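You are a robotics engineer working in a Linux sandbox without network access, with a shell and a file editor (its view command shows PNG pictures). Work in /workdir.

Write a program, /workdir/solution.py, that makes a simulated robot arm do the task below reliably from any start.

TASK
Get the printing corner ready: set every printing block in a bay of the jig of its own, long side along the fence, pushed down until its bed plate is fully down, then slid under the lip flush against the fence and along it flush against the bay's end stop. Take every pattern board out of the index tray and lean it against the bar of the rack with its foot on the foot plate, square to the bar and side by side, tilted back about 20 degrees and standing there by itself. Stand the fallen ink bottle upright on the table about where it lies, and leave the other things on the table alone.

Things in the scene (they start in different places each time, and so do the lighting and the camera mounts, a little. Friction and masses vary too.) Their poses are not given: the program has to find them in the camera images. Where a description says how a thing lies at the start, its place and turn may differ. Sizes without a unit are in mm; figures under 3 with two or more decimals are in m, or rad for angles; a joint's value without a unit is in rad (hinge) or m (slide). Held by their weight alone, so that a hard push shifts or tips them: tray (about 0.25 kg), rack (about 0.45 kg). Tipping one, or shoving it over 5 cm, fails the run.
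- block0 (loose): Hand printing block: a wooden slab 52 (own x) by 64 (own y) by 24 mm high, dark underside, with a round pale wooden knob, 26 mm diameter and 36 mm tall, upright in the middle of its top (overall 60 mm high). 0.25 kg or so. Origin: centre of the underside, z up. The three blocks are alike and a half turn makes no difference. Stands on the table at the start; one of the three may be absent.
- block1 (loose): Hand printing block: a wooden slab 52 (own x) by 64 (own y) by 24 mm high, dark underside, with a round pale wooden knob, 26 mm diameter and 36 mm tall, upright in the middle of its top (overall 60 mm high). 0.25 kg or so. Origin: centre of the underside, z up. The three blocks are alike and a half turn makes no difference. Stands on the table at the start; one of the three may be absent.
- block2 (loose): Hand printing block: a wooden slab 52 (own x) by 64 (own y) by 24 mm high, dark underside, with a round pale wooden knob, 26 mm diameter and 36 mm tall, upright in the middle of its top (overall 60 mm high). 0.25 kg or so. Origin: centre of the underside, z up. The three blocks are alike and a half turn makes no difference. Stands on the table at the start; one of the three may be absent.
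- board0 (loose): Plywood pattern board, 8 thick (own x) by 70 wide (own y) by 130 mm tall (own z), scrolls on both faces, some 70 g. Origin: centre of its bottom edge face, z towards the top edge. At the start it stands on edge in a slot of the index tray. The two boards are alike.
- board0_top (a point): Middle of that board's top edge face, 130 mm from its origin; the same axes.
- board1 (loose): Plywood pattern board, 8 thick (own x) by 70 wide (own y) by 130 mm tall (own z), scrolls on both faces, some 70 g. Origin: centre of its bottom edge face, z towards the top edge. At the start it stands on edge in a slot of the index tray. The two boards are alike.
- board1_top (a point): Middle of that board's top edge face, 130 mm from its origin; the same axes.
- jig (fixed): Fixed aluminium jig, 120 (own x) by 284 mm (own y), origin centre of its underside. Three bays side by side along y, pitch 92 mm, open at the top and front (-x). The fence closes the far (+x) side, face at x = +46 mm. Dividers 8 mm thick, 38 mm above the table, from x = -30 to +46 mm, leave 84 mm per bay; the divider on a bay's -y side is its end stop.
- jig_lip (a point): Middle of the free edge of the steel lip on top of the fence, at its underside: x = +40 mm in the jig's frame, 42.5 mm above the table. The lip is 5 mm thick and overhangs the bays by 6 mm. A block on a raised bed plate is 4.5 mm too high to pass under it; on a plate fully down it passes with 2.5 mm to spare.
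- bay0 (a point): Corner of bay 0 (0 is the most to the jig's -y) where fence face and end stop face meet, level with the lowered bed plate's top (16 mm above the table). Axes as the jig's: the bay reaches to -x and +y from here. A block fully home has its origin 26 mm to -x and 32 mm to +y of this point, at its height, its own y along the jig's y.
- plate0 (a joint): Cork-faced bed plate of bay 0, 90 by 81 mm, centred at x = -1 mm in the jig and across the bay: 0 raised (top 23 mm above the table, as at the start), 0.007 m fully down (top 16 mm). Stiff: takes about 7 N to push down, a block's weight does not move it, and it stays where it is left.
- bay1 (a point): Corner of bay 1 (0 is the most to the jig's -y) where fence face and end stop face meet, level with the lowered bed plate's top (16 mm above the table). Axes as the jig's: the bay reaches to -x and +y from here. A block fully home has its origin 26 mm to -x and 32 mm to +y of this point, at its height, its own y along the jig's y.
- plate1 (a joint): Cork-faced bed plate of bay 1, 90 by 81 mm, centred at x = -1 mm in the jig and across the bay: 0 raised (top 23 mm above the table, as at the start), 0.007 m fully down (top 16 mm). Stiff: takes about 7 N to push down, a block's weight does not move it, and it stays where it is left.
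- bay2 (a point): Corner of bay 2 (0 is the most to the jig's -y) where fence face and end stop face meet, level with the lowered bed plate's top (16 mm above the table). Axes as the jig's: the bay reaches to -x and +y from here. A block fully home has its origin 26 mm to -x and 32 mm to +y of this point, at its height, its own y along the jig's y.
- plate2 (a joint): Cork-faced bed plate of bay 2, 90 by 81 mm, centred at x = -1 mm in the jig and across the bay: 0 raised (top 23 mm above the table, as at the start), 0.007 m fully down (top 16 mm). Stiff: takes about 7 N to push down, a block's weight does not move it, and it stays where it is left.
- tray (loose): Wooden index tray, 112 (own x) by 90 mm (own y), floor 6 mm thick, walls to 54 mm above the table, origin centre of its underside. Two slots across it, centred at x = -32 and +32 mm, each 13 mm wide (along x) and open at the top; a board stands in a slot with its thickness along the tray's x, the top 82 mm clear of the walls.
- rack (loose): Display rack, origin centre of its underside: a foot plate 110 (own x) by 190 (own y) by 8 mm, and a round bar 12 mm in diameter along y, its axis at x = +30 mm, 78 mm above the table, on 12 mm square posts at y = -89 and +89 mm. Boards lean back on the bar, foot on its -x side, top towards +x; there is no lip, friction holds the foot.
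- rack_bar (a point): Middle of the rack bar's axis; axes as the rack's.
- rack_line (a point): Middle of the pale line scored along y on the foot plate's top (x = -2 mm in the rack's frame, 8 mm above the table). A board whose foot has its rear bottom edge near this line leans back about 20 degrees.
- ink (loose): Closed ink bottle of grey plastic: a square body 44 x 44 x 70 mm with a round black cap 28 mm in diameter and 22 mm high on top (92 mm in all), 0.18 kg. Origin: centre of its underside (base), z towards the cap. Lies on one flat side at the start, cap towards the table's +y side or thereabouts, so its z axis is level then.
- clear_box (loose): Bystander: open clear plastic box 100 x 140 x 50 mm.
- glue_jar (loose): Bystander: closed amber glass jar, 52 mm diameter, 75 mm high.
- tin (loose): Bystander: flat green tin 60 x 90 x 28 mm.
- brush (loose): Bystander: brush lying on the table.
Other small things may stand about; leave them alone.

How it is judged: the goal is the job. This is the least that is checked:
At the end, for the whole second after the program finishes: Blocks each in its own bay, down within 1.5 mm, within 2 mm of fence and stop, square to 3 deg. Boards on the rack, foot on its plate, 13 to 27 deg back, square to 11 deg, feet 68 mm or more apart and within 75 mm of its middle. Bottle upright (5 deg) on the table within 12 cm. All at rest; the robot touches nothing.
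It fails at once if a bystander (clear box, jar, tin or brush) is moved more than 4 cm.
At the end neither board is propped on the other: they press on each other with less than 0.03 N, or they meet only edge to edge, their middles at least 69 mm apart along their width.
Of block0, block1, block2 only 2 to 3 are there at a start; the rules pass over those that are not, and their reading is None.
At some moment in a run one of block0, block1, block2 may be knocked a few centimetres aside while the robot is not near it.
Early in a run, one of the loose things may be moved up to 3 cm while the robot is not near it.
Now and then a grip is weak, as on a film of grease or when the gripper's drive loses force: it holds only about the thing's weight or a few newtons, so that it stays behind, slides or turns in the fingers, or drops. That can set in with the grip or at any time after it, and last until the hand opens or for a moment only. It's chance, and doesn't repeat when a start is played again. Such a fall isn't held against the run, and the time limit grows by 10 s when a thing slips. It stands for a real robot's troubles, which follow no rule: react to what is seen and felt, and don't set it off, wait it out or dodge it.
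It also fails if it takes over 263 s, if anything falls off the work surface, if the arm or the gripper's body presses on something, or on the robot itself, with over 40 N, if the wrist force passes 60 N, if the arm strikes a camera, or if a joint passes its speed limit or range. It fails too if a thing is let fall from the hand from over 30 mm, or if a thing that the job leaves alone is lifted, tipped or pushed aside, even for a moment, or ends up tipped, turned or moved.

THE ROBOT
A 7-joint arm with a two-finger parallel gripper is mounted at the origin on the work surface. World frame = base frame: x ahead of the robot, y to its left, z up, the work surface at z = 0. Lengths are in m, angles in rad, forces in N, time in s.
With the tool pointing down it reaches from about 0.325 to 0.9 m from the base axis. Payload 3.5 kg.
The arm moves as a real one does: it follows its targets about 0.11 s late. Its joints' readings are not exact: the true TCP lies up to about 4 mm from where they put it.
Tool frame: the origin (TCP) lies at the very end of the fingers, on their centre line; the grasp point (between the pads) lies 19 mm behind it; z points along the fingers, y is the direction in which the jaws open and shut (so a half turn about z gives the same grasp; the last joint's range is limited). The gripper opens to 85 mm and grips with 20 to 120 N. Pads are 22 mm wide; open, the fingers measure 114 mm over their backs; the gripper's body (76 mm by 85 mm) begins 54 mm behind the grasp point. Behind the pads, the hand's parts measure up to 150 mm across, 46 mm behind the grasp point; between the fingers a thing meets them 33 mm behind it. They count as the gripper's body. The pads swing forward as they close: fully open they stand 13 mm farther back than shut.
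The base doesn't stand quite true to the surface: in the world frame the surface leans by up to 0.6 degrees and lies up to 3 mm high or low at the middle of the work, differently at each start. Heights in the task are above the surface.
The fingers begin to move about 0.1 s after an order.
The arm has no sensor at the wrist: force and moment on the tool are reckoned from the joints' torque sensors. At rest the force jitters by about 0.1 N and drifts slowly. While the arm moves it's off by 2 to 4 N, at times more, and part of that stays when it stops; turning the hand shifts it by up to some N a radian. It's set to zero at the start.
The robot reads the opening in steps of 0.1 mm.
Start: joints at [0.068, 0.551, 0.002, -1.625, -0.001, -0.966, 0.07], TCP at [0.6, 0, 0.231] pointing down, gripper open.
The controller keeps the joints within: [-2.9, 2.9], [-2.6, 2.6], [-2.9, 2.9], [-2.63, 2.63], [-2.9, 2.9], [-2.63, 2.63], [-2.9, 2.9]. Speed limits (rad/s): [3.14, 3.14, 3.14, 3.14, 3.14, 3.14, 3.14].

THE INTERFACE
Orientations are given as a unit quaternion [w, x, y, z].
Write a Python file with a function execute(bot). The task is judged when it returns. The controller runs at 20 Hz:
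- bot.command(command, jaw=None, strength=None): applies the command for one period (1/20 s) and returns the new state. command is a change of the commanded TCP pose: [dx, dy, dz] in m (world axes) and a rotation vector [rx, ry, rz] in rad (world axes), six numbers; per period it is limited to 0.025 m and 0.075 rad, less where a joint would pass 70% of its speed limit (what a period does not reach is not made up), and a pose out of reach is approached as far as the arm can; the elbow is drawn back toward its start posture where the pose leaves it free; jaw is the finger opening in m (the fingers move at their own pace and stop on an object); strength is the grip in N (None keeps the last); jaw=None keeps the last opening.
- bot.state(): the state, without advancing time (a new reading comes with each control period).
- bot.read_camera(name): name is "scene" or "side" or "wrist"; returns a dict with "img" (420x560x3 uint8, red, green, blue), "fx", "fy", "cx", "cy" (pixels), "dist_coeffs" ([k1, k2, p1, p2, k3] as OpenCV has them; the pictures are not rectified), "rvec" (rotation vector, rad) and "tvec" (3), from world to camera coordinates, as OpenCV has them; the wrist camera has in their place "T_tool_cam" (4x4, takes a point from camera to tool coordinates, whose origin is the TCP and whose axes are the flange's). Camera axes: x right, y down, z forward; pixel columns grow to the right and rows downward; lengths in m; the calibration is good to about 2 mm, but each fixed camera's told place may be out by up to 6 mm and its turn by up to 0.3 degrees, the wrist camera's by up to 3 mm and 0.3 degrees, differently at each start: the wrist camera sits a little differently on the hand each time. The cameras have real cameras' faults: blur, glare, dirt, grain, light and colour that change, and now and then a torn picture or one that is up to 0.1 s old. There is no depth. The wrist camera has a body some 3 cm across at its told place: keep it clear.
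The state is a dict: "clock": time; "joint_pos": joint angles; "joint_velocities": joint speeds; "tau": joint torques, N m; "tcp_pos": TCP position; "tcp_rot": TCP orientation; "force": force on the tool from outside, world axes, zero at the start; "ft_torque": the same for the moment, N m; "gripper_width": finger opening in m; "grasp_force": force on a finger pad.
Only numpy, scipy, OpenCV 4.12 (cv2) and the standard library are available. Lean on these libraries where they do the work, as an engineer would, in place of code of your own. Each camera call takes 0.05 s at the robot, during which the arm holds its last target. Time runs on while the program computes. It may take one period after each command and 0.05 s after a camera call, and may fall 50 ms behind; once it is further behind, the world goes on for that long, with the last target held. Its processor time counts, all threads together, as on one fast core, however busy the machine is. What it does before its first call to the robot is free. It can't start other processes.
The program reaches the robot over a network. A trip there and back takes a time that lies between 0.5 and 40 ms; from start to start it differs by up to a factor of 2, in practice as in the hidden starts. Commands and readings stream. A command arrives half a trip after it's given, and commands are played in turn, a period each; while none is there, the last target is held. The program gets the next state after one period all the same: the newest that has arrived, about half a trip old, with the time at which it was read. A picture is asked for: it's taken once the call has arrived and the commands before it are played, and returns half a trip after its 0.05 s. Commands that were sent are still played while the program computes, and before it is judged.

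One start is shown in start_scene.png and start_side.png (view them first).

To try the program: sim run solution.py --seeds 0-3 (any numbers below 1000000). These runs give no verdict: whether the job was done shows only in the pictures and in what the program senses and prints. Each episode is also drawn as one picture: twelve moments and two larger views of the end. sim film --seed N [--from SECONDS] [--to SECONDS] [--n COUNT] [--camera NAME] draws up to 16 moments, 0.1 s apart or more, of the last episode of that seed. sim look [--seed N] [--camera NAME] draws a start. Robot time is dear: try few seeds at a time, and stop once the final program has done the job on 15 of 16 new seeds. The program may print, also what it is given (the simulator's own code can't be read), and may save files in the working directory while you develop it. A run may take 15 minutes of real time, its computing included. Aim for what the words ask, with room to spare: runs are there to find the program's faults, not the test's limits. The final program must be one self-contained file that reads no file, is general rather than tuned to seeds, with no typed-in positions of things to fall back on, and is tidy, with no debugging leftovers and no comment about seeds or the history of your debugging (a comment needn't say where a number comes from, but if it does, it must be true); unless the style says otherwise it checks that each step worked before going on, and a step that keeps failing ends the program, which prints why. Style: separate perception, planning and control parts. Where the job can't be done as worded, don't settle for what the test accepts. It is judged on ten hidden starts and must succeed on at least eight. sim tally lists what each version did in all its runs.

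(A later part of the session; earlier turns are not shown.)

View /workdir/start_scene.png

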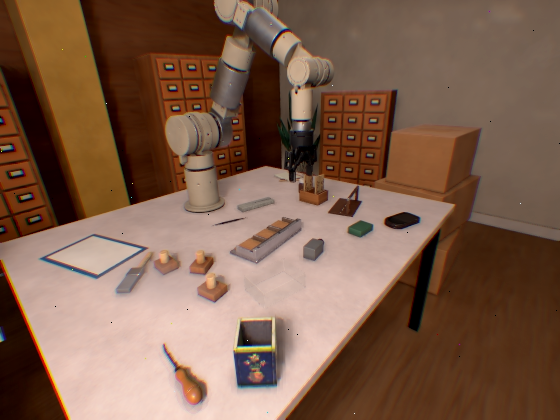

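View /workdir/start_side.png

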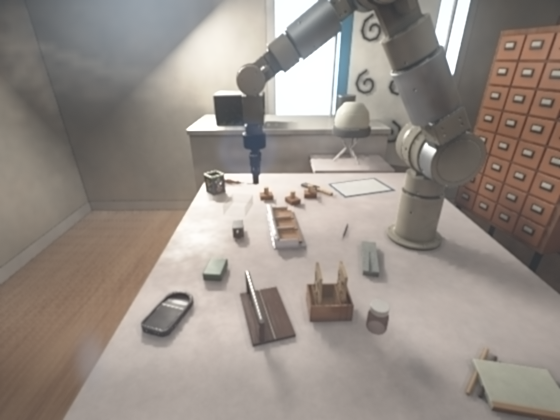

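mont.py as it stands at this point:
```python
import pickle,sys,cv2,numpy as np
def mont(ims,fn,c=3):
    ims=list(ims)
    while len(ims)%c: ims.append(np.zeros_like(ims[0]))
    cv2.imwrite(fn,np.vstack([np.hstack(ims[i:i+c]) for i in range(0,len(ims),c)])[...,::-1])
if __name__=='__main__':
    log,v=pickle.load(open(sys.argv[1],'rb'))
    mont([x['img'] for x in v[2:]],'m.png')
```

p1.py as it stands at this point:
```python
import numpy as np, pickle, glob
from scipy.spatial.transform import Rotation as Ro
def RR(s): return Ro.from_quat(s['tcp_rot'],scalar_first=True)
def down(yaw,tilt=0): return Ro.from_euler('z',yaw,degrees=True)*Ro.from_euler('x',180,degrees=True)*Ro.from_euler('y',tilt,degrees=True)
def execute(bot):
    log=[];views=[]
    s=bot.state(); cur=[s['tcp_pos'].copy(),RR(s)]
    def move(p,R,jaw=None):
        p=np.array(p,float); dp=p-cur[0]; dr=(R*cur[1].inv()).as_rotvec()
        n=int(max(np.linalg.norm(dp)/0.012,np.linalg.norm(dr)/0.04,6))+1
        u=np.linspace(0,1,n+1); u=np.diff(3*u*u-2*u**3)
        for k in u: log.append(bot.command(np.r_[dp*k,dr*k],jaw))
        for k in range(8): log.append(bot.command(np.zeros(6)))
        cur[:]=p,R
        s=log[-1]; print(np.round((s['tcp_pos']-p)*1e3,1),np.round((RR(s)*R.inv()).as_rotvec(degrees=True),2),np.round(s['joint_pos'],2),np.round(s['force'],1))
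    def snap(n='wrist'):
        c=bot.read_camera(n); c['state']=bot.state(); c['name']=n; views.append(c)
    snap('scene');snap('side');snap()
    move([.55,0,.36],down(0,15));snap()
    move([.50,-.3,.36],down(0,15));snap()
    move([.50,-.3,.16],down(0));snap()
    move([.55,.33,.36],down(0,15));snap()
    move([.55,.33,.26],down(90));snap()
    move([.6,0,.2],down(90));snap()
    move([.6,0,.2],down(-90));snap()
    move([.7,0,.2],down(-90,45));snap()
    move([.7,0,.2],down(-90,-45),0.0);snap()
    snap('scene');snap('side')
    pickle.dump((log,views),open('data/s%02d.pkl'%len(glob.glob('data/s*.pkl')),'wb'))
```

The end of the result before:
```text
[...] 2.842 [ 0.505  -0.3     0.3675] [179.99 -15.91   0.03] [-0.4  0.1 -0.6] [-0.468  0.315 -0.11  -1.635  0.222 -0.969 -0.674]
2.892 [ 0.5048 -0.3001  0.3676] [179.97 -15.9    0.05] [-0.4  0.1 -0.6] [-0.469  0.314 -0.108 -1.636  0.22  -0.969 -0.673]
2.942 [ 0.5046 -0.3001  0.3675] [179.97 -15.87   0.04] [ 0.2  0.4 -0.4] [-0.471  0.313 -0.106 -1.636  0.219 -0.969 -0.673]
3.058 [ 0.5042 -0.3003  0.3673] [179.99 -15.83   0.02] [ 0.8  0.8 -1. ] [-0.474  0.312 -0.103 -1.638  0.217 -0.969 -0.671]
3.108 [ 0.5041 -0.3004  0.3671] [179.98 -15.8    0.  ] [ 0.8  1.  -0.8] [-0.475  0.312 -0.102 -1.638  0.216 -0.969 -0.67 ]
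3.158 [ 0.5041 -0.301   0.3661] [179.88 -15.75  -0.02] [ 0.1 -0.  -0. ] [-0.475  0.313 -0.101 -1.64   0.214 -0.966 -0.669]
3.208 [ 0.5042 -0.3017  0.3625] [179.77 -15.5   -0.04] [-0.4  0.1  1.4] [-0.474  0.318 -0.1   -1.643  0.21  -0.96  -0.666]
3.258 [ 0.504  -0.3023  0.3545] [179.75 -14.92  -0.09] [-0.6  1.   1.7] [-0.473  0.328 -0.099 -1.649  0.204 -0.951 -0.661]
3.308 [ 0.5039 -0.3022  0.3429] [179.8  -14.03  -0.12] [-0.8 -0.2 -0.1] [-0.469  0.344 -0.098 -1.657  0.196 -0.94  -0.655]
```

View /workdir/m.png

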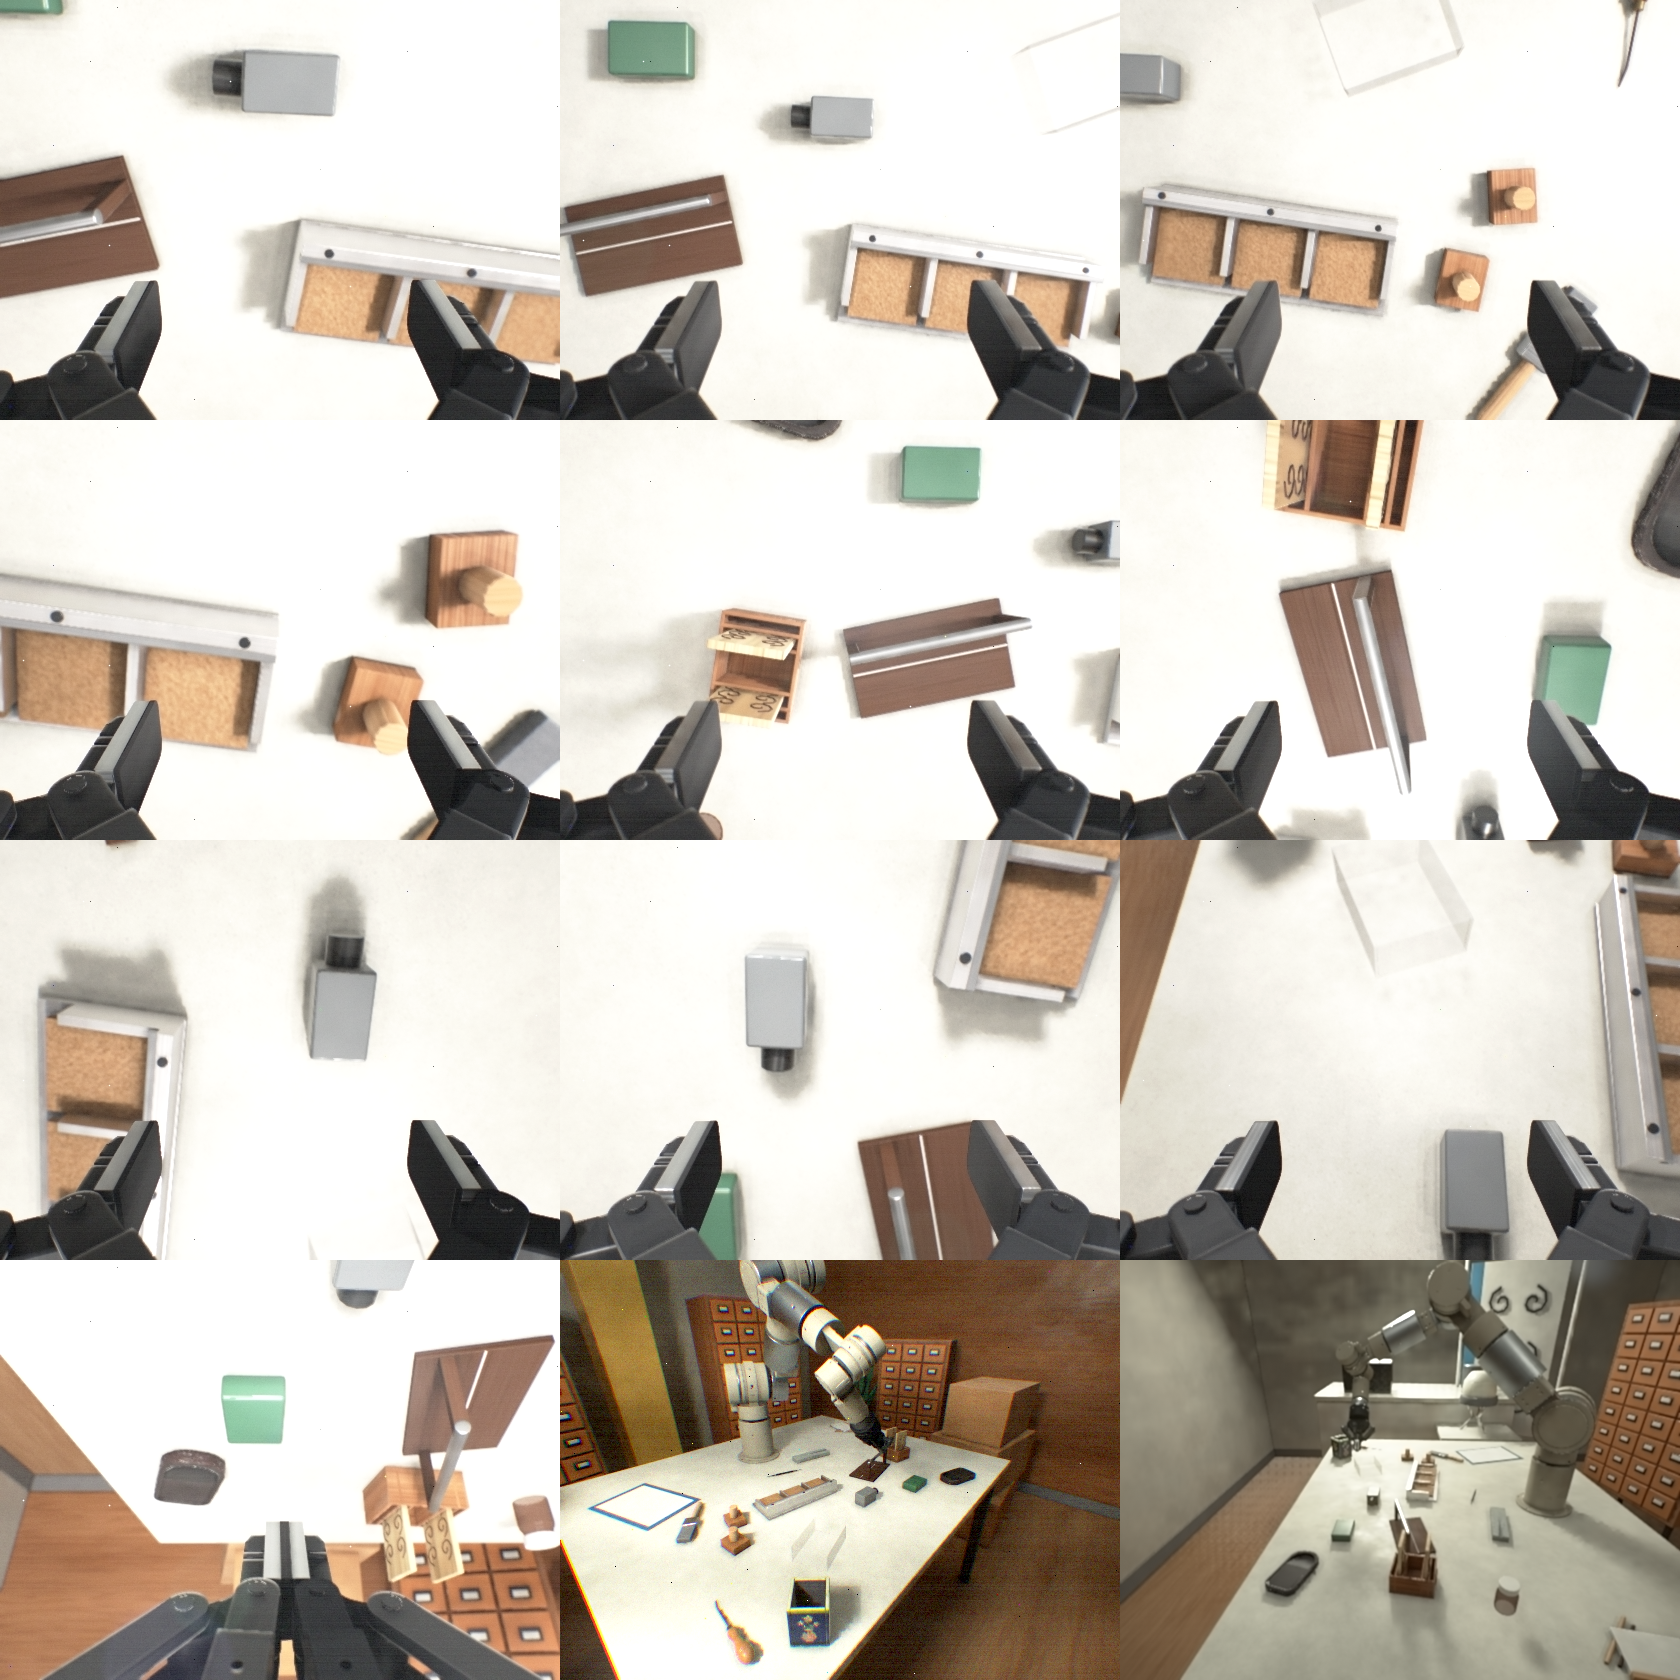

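```bash
cd /workdir; python3 - <<'E'
s=open('p1.py').read()
a=s.index("    move([.55,0,.36]"); b=s.index("    pickle.dump")
s=s[:a]+"""    move([.45,-.28,.40],down(0,15));snap()
    move([.52,0,.40],down(0,15));snap()
    move([.47,.32,.40],down(0,15));snap()
"""+s[b:]
s=s.replace("s=log[-1]; print","s=log[-1]; (lambda *a:0)").replace("'data/s%02d.pkl'%len(glob.glob('data/s*.pkl'))","'data/t%d.pkl'%__import__('os').urandom(1)[0] if 0 else 'data/t%06d.pkl'%int(abs(views[0]['tvec'][0])*1e6)")
open('p2.py','w').write(s)
E
time sim run p2.py --seeds 1-10 | grep -v peaks; ls -tr data; python3 -c "
import glob,pickle,os,cv2
from mont import mont
f=sorted(glob.glob('data/t*.pkl'))
V=[pickle.load(open(x,'rb'))[1] for x in f]
mont([v[i]['img'] for v in V[:5] for i in (5,4,3)],'m.png')
mont([v[i]['img'] for v in V[5:] for i in (5,4,3)],'m2.png')
for v in V: print(v[2]['T_tool_cam'][:3,3],v[2]['T_tool_cam'][:3,2],v[2]['fx'],v[2]['cx'],v[2]['dist_coeffs'],v[0]['state']['tcp_pos'])
"
```

View /workdir/m.png

View /workdir/m2.png

```text
seed 1: ran (7.02 s)
seed 2: ran (7.02 s)
seed 3: ran (7.03 s)
seed 4: ran (7.0 s)
seed 5: ran (7.02 s)
seed 6: ran (7.02 s)
seed 7: ran (7.02 s)
seed 8: ran (7.0 s)
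seed 9: ran (7.02 s)
seed 10: ran (7.03 s)
seed 1 drawn, picture: /workdir/pics/film_12_1.png
seed 2 drawn, picture: /workdir/pics/film_12_2.png
seed 3 drawn, picture: /workdir/pics/film_12_3.png
seed 4 drawn, picture: /workdir/pics/film_12_4.png
seed 5 drawn, picture: /workdir/pics/film_12_5.png
seed 6 drawn, picture: /workdir/pics/film_12_6.png
seed 7 drawn, picture: /workdir/pics/film_12_7.png
seed 8 drawn, picture: /workdir/pics/film_12_8.png
seed 9 drawn, picture: /workdir/pics/film_12_9.png
seed 10 drawn, picture: /workdir/pics/film_12_10.png
10 run
s00.pkl
t405405.pkl
t390976.pkl
t389962.pkl
t388628.pkl
t408785.pkl
t401043.pkl
t402997.pkl
t372240.pkl
t417165.pkl
t427674.pkl
[ 0.08326161 -0.00150858 -0.14293463] [-3.21500422e-01 -1.46305549e-05  9.46909435e-01] 431.97875 276.805 [0. 0. 0. 0. 0.] [0.59600603 0.00096082 0.22412645]
[ 0.08326141 -0.00150747 -0.14293493] [-3.21500422e-01 -1.46305549e-05  9.46909435e-01] 431.97875 276.805 [0. 0. 0. 0. 0.] [0.59905476 0.00118694 0.22580639]
[ 0.08326193 -0.00150855 -0.14293415] [-3.21500422e-01 -1.46305549e-05  9.46909435e-01] 431.97875 276.805 [0. 0. 0. 0. 0.] [0.59608816 0.00105663 0.22413765]
[ 0.08326143 -0.00150917 -0.14293487] [-3.21500422e-01 -1.46305549e-05  9.46909435e-01] 431.97875 276.805 [0. 0. 0. 0. 0.] [0.59709268 0.00105595 0.22937456]
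[ 0.08326089 -0.00150662 -0.14293569] [-3.21500422e-01 -1.46305549e-05  9.46909435e-01] 431.97875 276.805 [0. 0. 0. 0. 0.] [0.59906224 0.00130738 0.22574417]
[ 0.08326138 -0.0015084  -0.14293497] [-3.21500422e-01 -1.46305549e-05  9.46909435e-01] 431.97875 276.805 [0. 0. 0. 0. 0.] [0.5960064  0.00100712 0.22415761]
[ 0.08326148 -0.00150815 -0.14293482] [-3.21500422e-01 -1.46305549e-05  9.46909435e-01] 431.97875 276.805 [0. 0. 0. 0. 0.] [0.60006661 0.0012538  0.23110448]
[ 0.08326195 -0.00150935 -0.14293412] [-3.21500422e-01 -1.46305549e-05  9.46909435e-01] 431.97875 276.805 [0. 0. 0. 0. 0.] [0.59603279 0.00108219 0.22413152]
[ 0.08326294 -0.00150799 -0.14293268] [-3.21500422e-01 -1.46305549e-05  9.46909435e-01] 431.97875 276.805 [0. 0. 0. 0. 0.] [0.59702361 0.00100702 0.22934814]
[ 0.08326189 -0.00150874 -0.14293421] [-3.21500422e-01 -1.46305549e-05  9.46909435e-01] 431.97875 276.805 [0. 0. 0. 0. 0.] [0.59600913 0.00106216 0.22414403]

real	0m40.721s
user	0m0.033s
sys	0m0.007s
```

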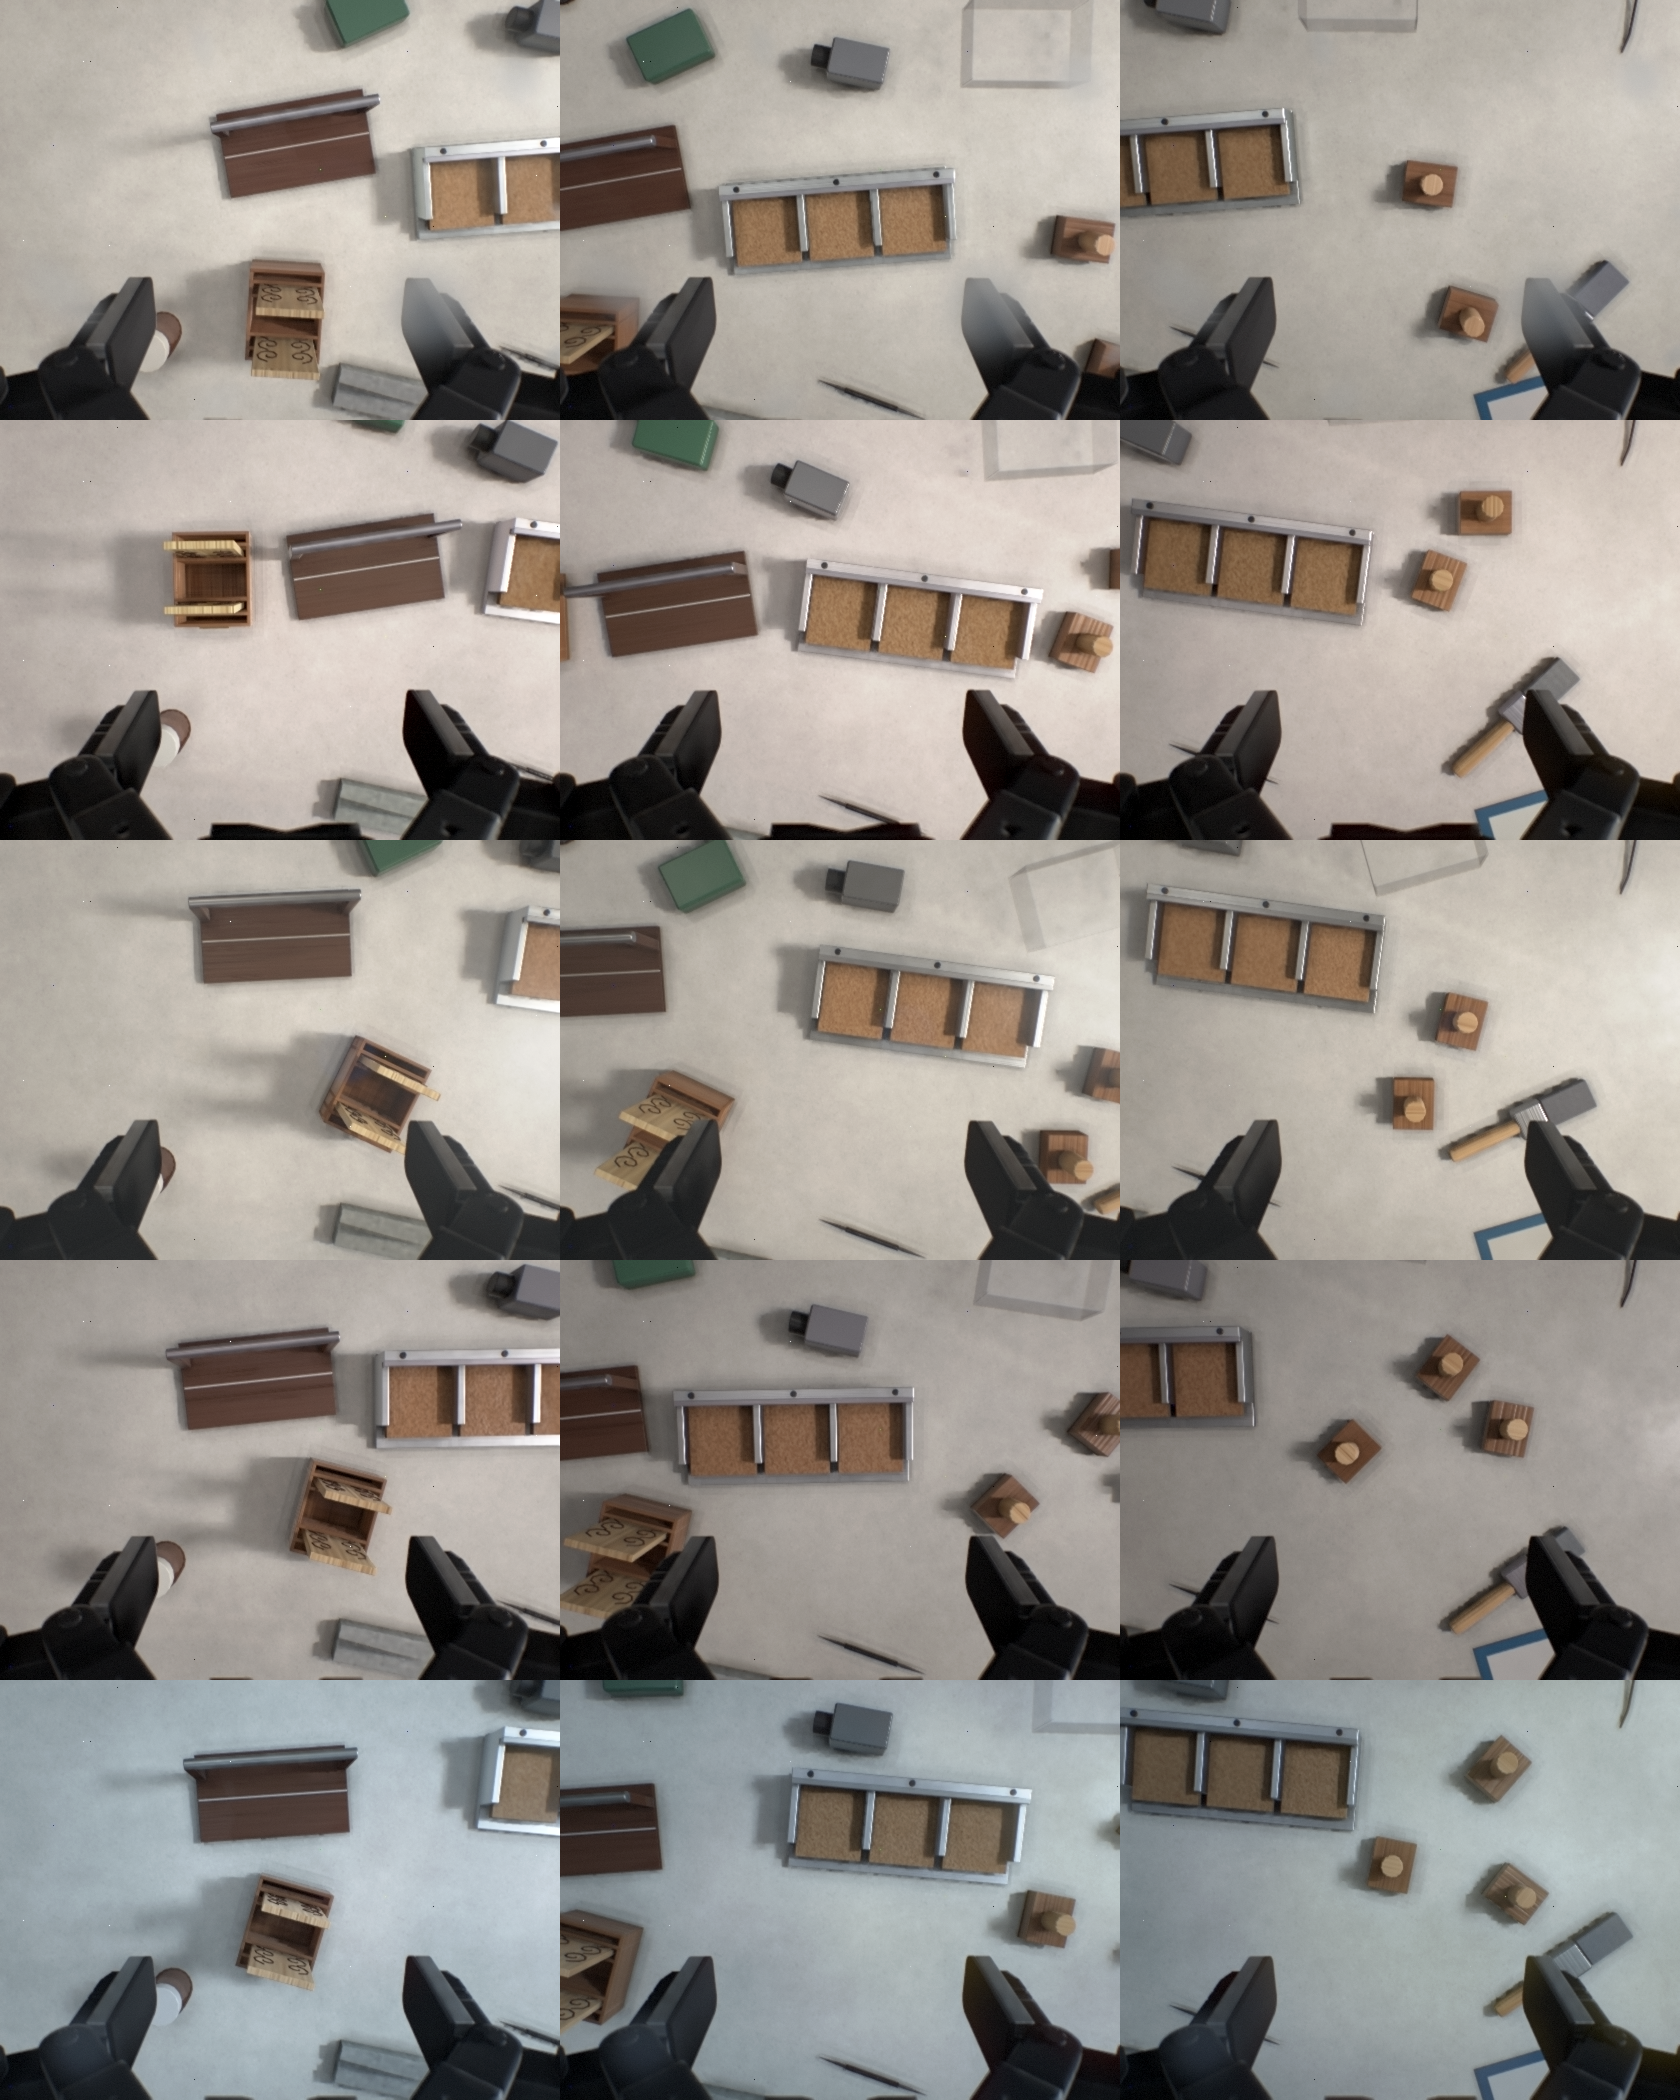

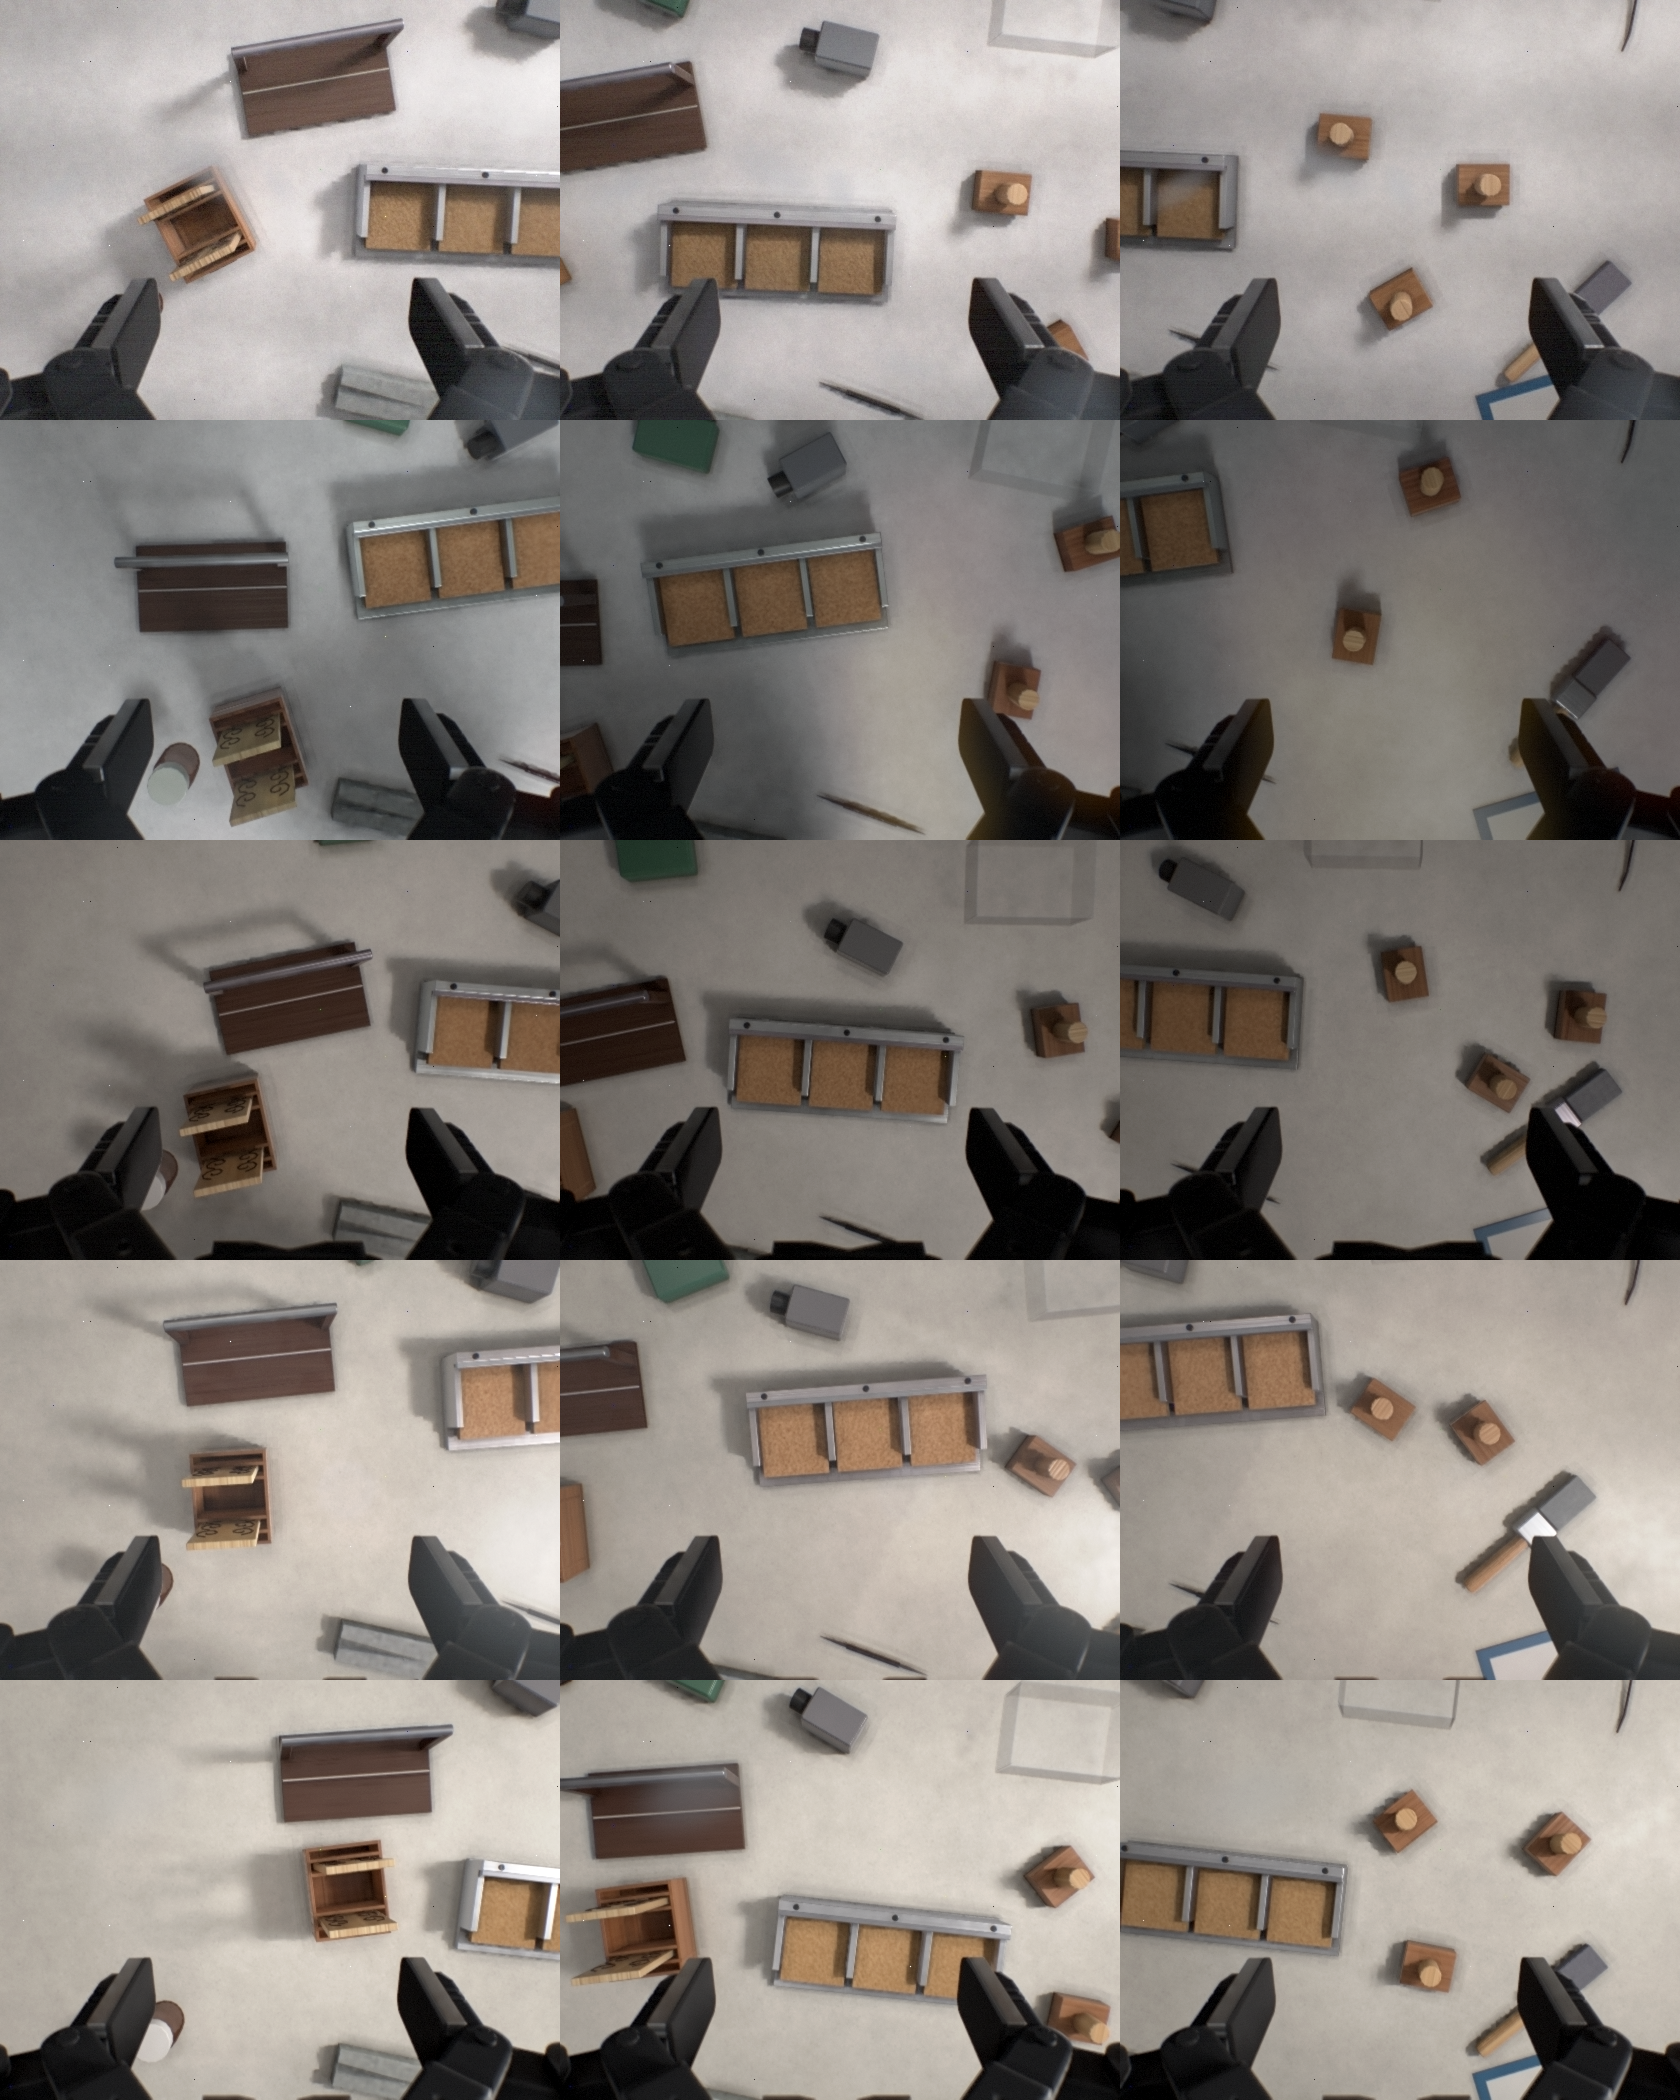

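```bash
cd /workdir; cat > p3.py <<'E'
import numpy as np, pickle
def execute(bot):
    log=[]; c=np.array([.6,0,.231])
    def st(d,jaw=0):
        nonlocal c
        c=c+d; s=bot.command(np.r_[d,0,0,0],jaw,40); log.append((c.copy(),s)); return s
    def mv(d,n):
        u=np.linspace(0,1,n+1)
        for k in np.diff(10*u**3-15*u**4+6*u**5): st(np.array(d)*k)
    mv([0,0,0],40)
    mv([-.2,0,0],30);mv([0,0,-.19],30); mv([0,0,0],30)
    for ax in range(3):
        for sg in (1,-1):
            for i in range(20): st(np.eye(3)[ax]*sg*.0005)
            mv([0,0,0],15)
    f0=log[-1][1]['force'][2]
    for i in range(140):
        s=st(np.array([0,0,-.0005]))
        if s['force'][2]-f0>18: break
    mv([0,0,0],30)
    for i in range(30): st(np.array([0,0,.0003]))
    mv([0,0,0],10)
    pickle.dump(log,open('data/dyn.pkl','wb'))
E
sim run p3.py --seeds 2; cat > plot.py <<'E'
import cv2,numpy as np
def plot(t,series,fn,W=1600,H=230):
    rows=[]
    for name,Y in series:
        Y=np.array(Y,float).reshape(len(t),-1); im=np.full((H,W,3),255,np.uint8); lo,hi=np.nanmin(Y),np.nanmax(Y); hi+=1e-9
        X=(np.array(t)-t[0])/(t[-1]-t[0])*(W-70)+60
        for v in np.linspace(lo,hi,6):
            y=int(H-15-(v-lo)/(hi-lo)*(H-30)); cv2.line(im,(60,y),(W,y),(220,220,220)); cv2.putText(im,'%.1f'%v,(0,y),0,.4,(0,0,0))
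        for s in np.arange(np.ceil(t[0]),t[-1],max(1,int((t[-1]-t[0])/25))):
            x=int((s-t[0])/(t[-1]-t[0])*(W-70)+60); cv2.line(im,(x,0),(x,H),(220,220,220)); cv2.putText(im,'%d'%s,(x,H-2),0,.4,(0,0,0))
        for k in range(Y.shape[1]):
            cv2.polylines(im,[np.c_[X,H-15-(Y[:,k]-lo)/(hi-lo)*(H-30)].astype(np.int32)],False,[(0,0,255),(0,150,0),(255,0,0),(0,0,0)][k%4],1,16)
        cv2.putText(im,name,(70,15),0,.5,(0,0,0)); rows.append(im)
    cv2.imwrite(fn,np.vstack(rows))
E
python3 -c "
import pickle,numpy as np
from plot import plot
L=pickle.load(open('data/dyn.pkl','rb'));t=[s['clock'] for c,s in L]
plot(t,[('err',[np.clip((s['tcp_pos']-c)*1e3,-8,8) for c,s in L]),('cmd',[np.clip((c-[.4,0,.041])*1e3,-50,12) for c,s in L]),('pos',[np.clip((s['tcp_pos']-[.4,0,.041])*1e3,-5,14) for c,s in L]),('F',[s['force'] for c,s in L]),('M',[s['ft_torque'] for c,s in L]),('w',[[s['gripper_width']*1e3,s['grasp_force']] for c,s in L])],'m.png')
for c,s in L[-90:-20:2]: print((c*1e3).round(1),(s['tcp_pos']*1e3).round(1),s['force'].round(1))
"
```

View /workdir/m.png

```text
seed 2: ran (26.21 s)
  peaks (forces smoothed over 0.04 s; joint_speed as a share of its limit): {'wrist_N': 43.06, 'joint_speed': 0.21}
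seed 2 drawn, picture: /workdir/pics/film_13_2.png
1 run
[400.    0.    6.5] [400.    0.    7.9] [-0.1 -0.8 -0.9]
[400.    0.    5.5] [400.    0.    6.9] [ 0.4 -0.9 -1.1]
[400.    0.    4.5] [400.    0.    5.9] [ 0.2 -0.3 -0.8]
[400.    0.    3.5] [400.1   0.    4.9] [-0.2 -0.6 -0.8]
[400.    0.    2.5] [400.1   0.    3.9] [-0.2 -1.  -0.7]
[400.    0.    1.5] [400.    0.    2.9] [-0.2 -0.3 -0.5]
[400.    0.    0.5] [400.    0.    1.9] [ 0.1  0.9 -0.8]
[400.    0.   -0.5] [400.    0.    0.9] [ 0.1  0.2 -0.3]
[400.    0.   -1.5] [ 4.e+02 -0.e+00 -1.e-01] [-0.6  0.4 -0.3]
[400.    0.   -2.5] [400.   -0.   -0.6] [-0.2  2.2  9.9]
[400.   0.  -3.] [400.   -0.   -0.8] [-2.4  5.  36.9]
[400.   0.  -3.] [400.1  -0.   -0.8] [-2.7  5.5 41.8]
[400.   0.  -3.] [ 4.e+02 -1.e-01 -8.e-01] [-2.9  5.4 42.1]
[400.   0.  -3.] [400.   -0.   -0.8] [-2.9  5.5 42.1]
[400.   0.  -3.] [400.   -0.   -0.8] [-2.8  5.4 42.1]
[400.   0.  -3.] [400.   -0.   -0.8] [-2.7  5.3 42.1]
[400.   0.  -3.] [400.   -0.   -0.8] [-2.7  5.2 42.1]
[400.   0.  -3.] [ 4.e+02 -1.e-01 -8.e-01] [-2.7  5.3 42.1]
[400.   0.  -3.] [400.   -0.   -0.8] [-2.7  5.2 42.2]
[400.   0.  -3.] [400.   -0.   -0.8] [-2.7  5.2 42.1]
[400.   0.  -3.] [400.   -0.   -0.8] [-2.6  5.2 42.1]
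[400.   0.  -3.] [400.   -0.   -0.8] [-2.6  5.  42. ]
[400.   0.  -3.] [400.   -0.   -0.8] [-2.7  5.  42.1]
[400.   0.  -3.] [400.1  -0.   -0.8] [-2.6  5.  42.1]
[400.   0.  -3.] [400.1  -0.   -0.8] [-2.6  5.  42.1]
[400.    0.   -2.7] [400.   -0.   -0.8] [-2.5  5.  42.1]
[400.    0.   -2.1] [400.   -0.   -0.8] [-2.8  4.9 42. ]
[400.    0.   -1.5] [400.   -0.   -0.7] [-2.5  3.4 32.8]
[400.    0.   -0.9] [400.    0.   -0.7] [-1.5  1.8 21.5]
[ 4.e+02  0.e+00 -3.e-01] [400.    0.   -0.7] [-0.7  0.1 10.9]
[4.e+02 0.e+00 3.e-01] [ 4.e+02  1.e-01 -6.e-01] [ 0.1 -0.9  1. ]
[400.    0.    0.9] [ 3.994e+02  2.000e-01 -2.000e-01] [-0.4  0.   0.2]
[400.    0.    1.5] [3.993e+02 1.000e-01 7.000e-01] [-0.2  0.1 -0.4]
[400.    0.    2.1] [3.995e+02 1.000e-01 1.500e+00] [-0.5 -0.3 -0.1]
[400.    0.    2.7] [3.998e+02 1.000e-01 2.300e+00] [-0.4 -1.   0.8]
```

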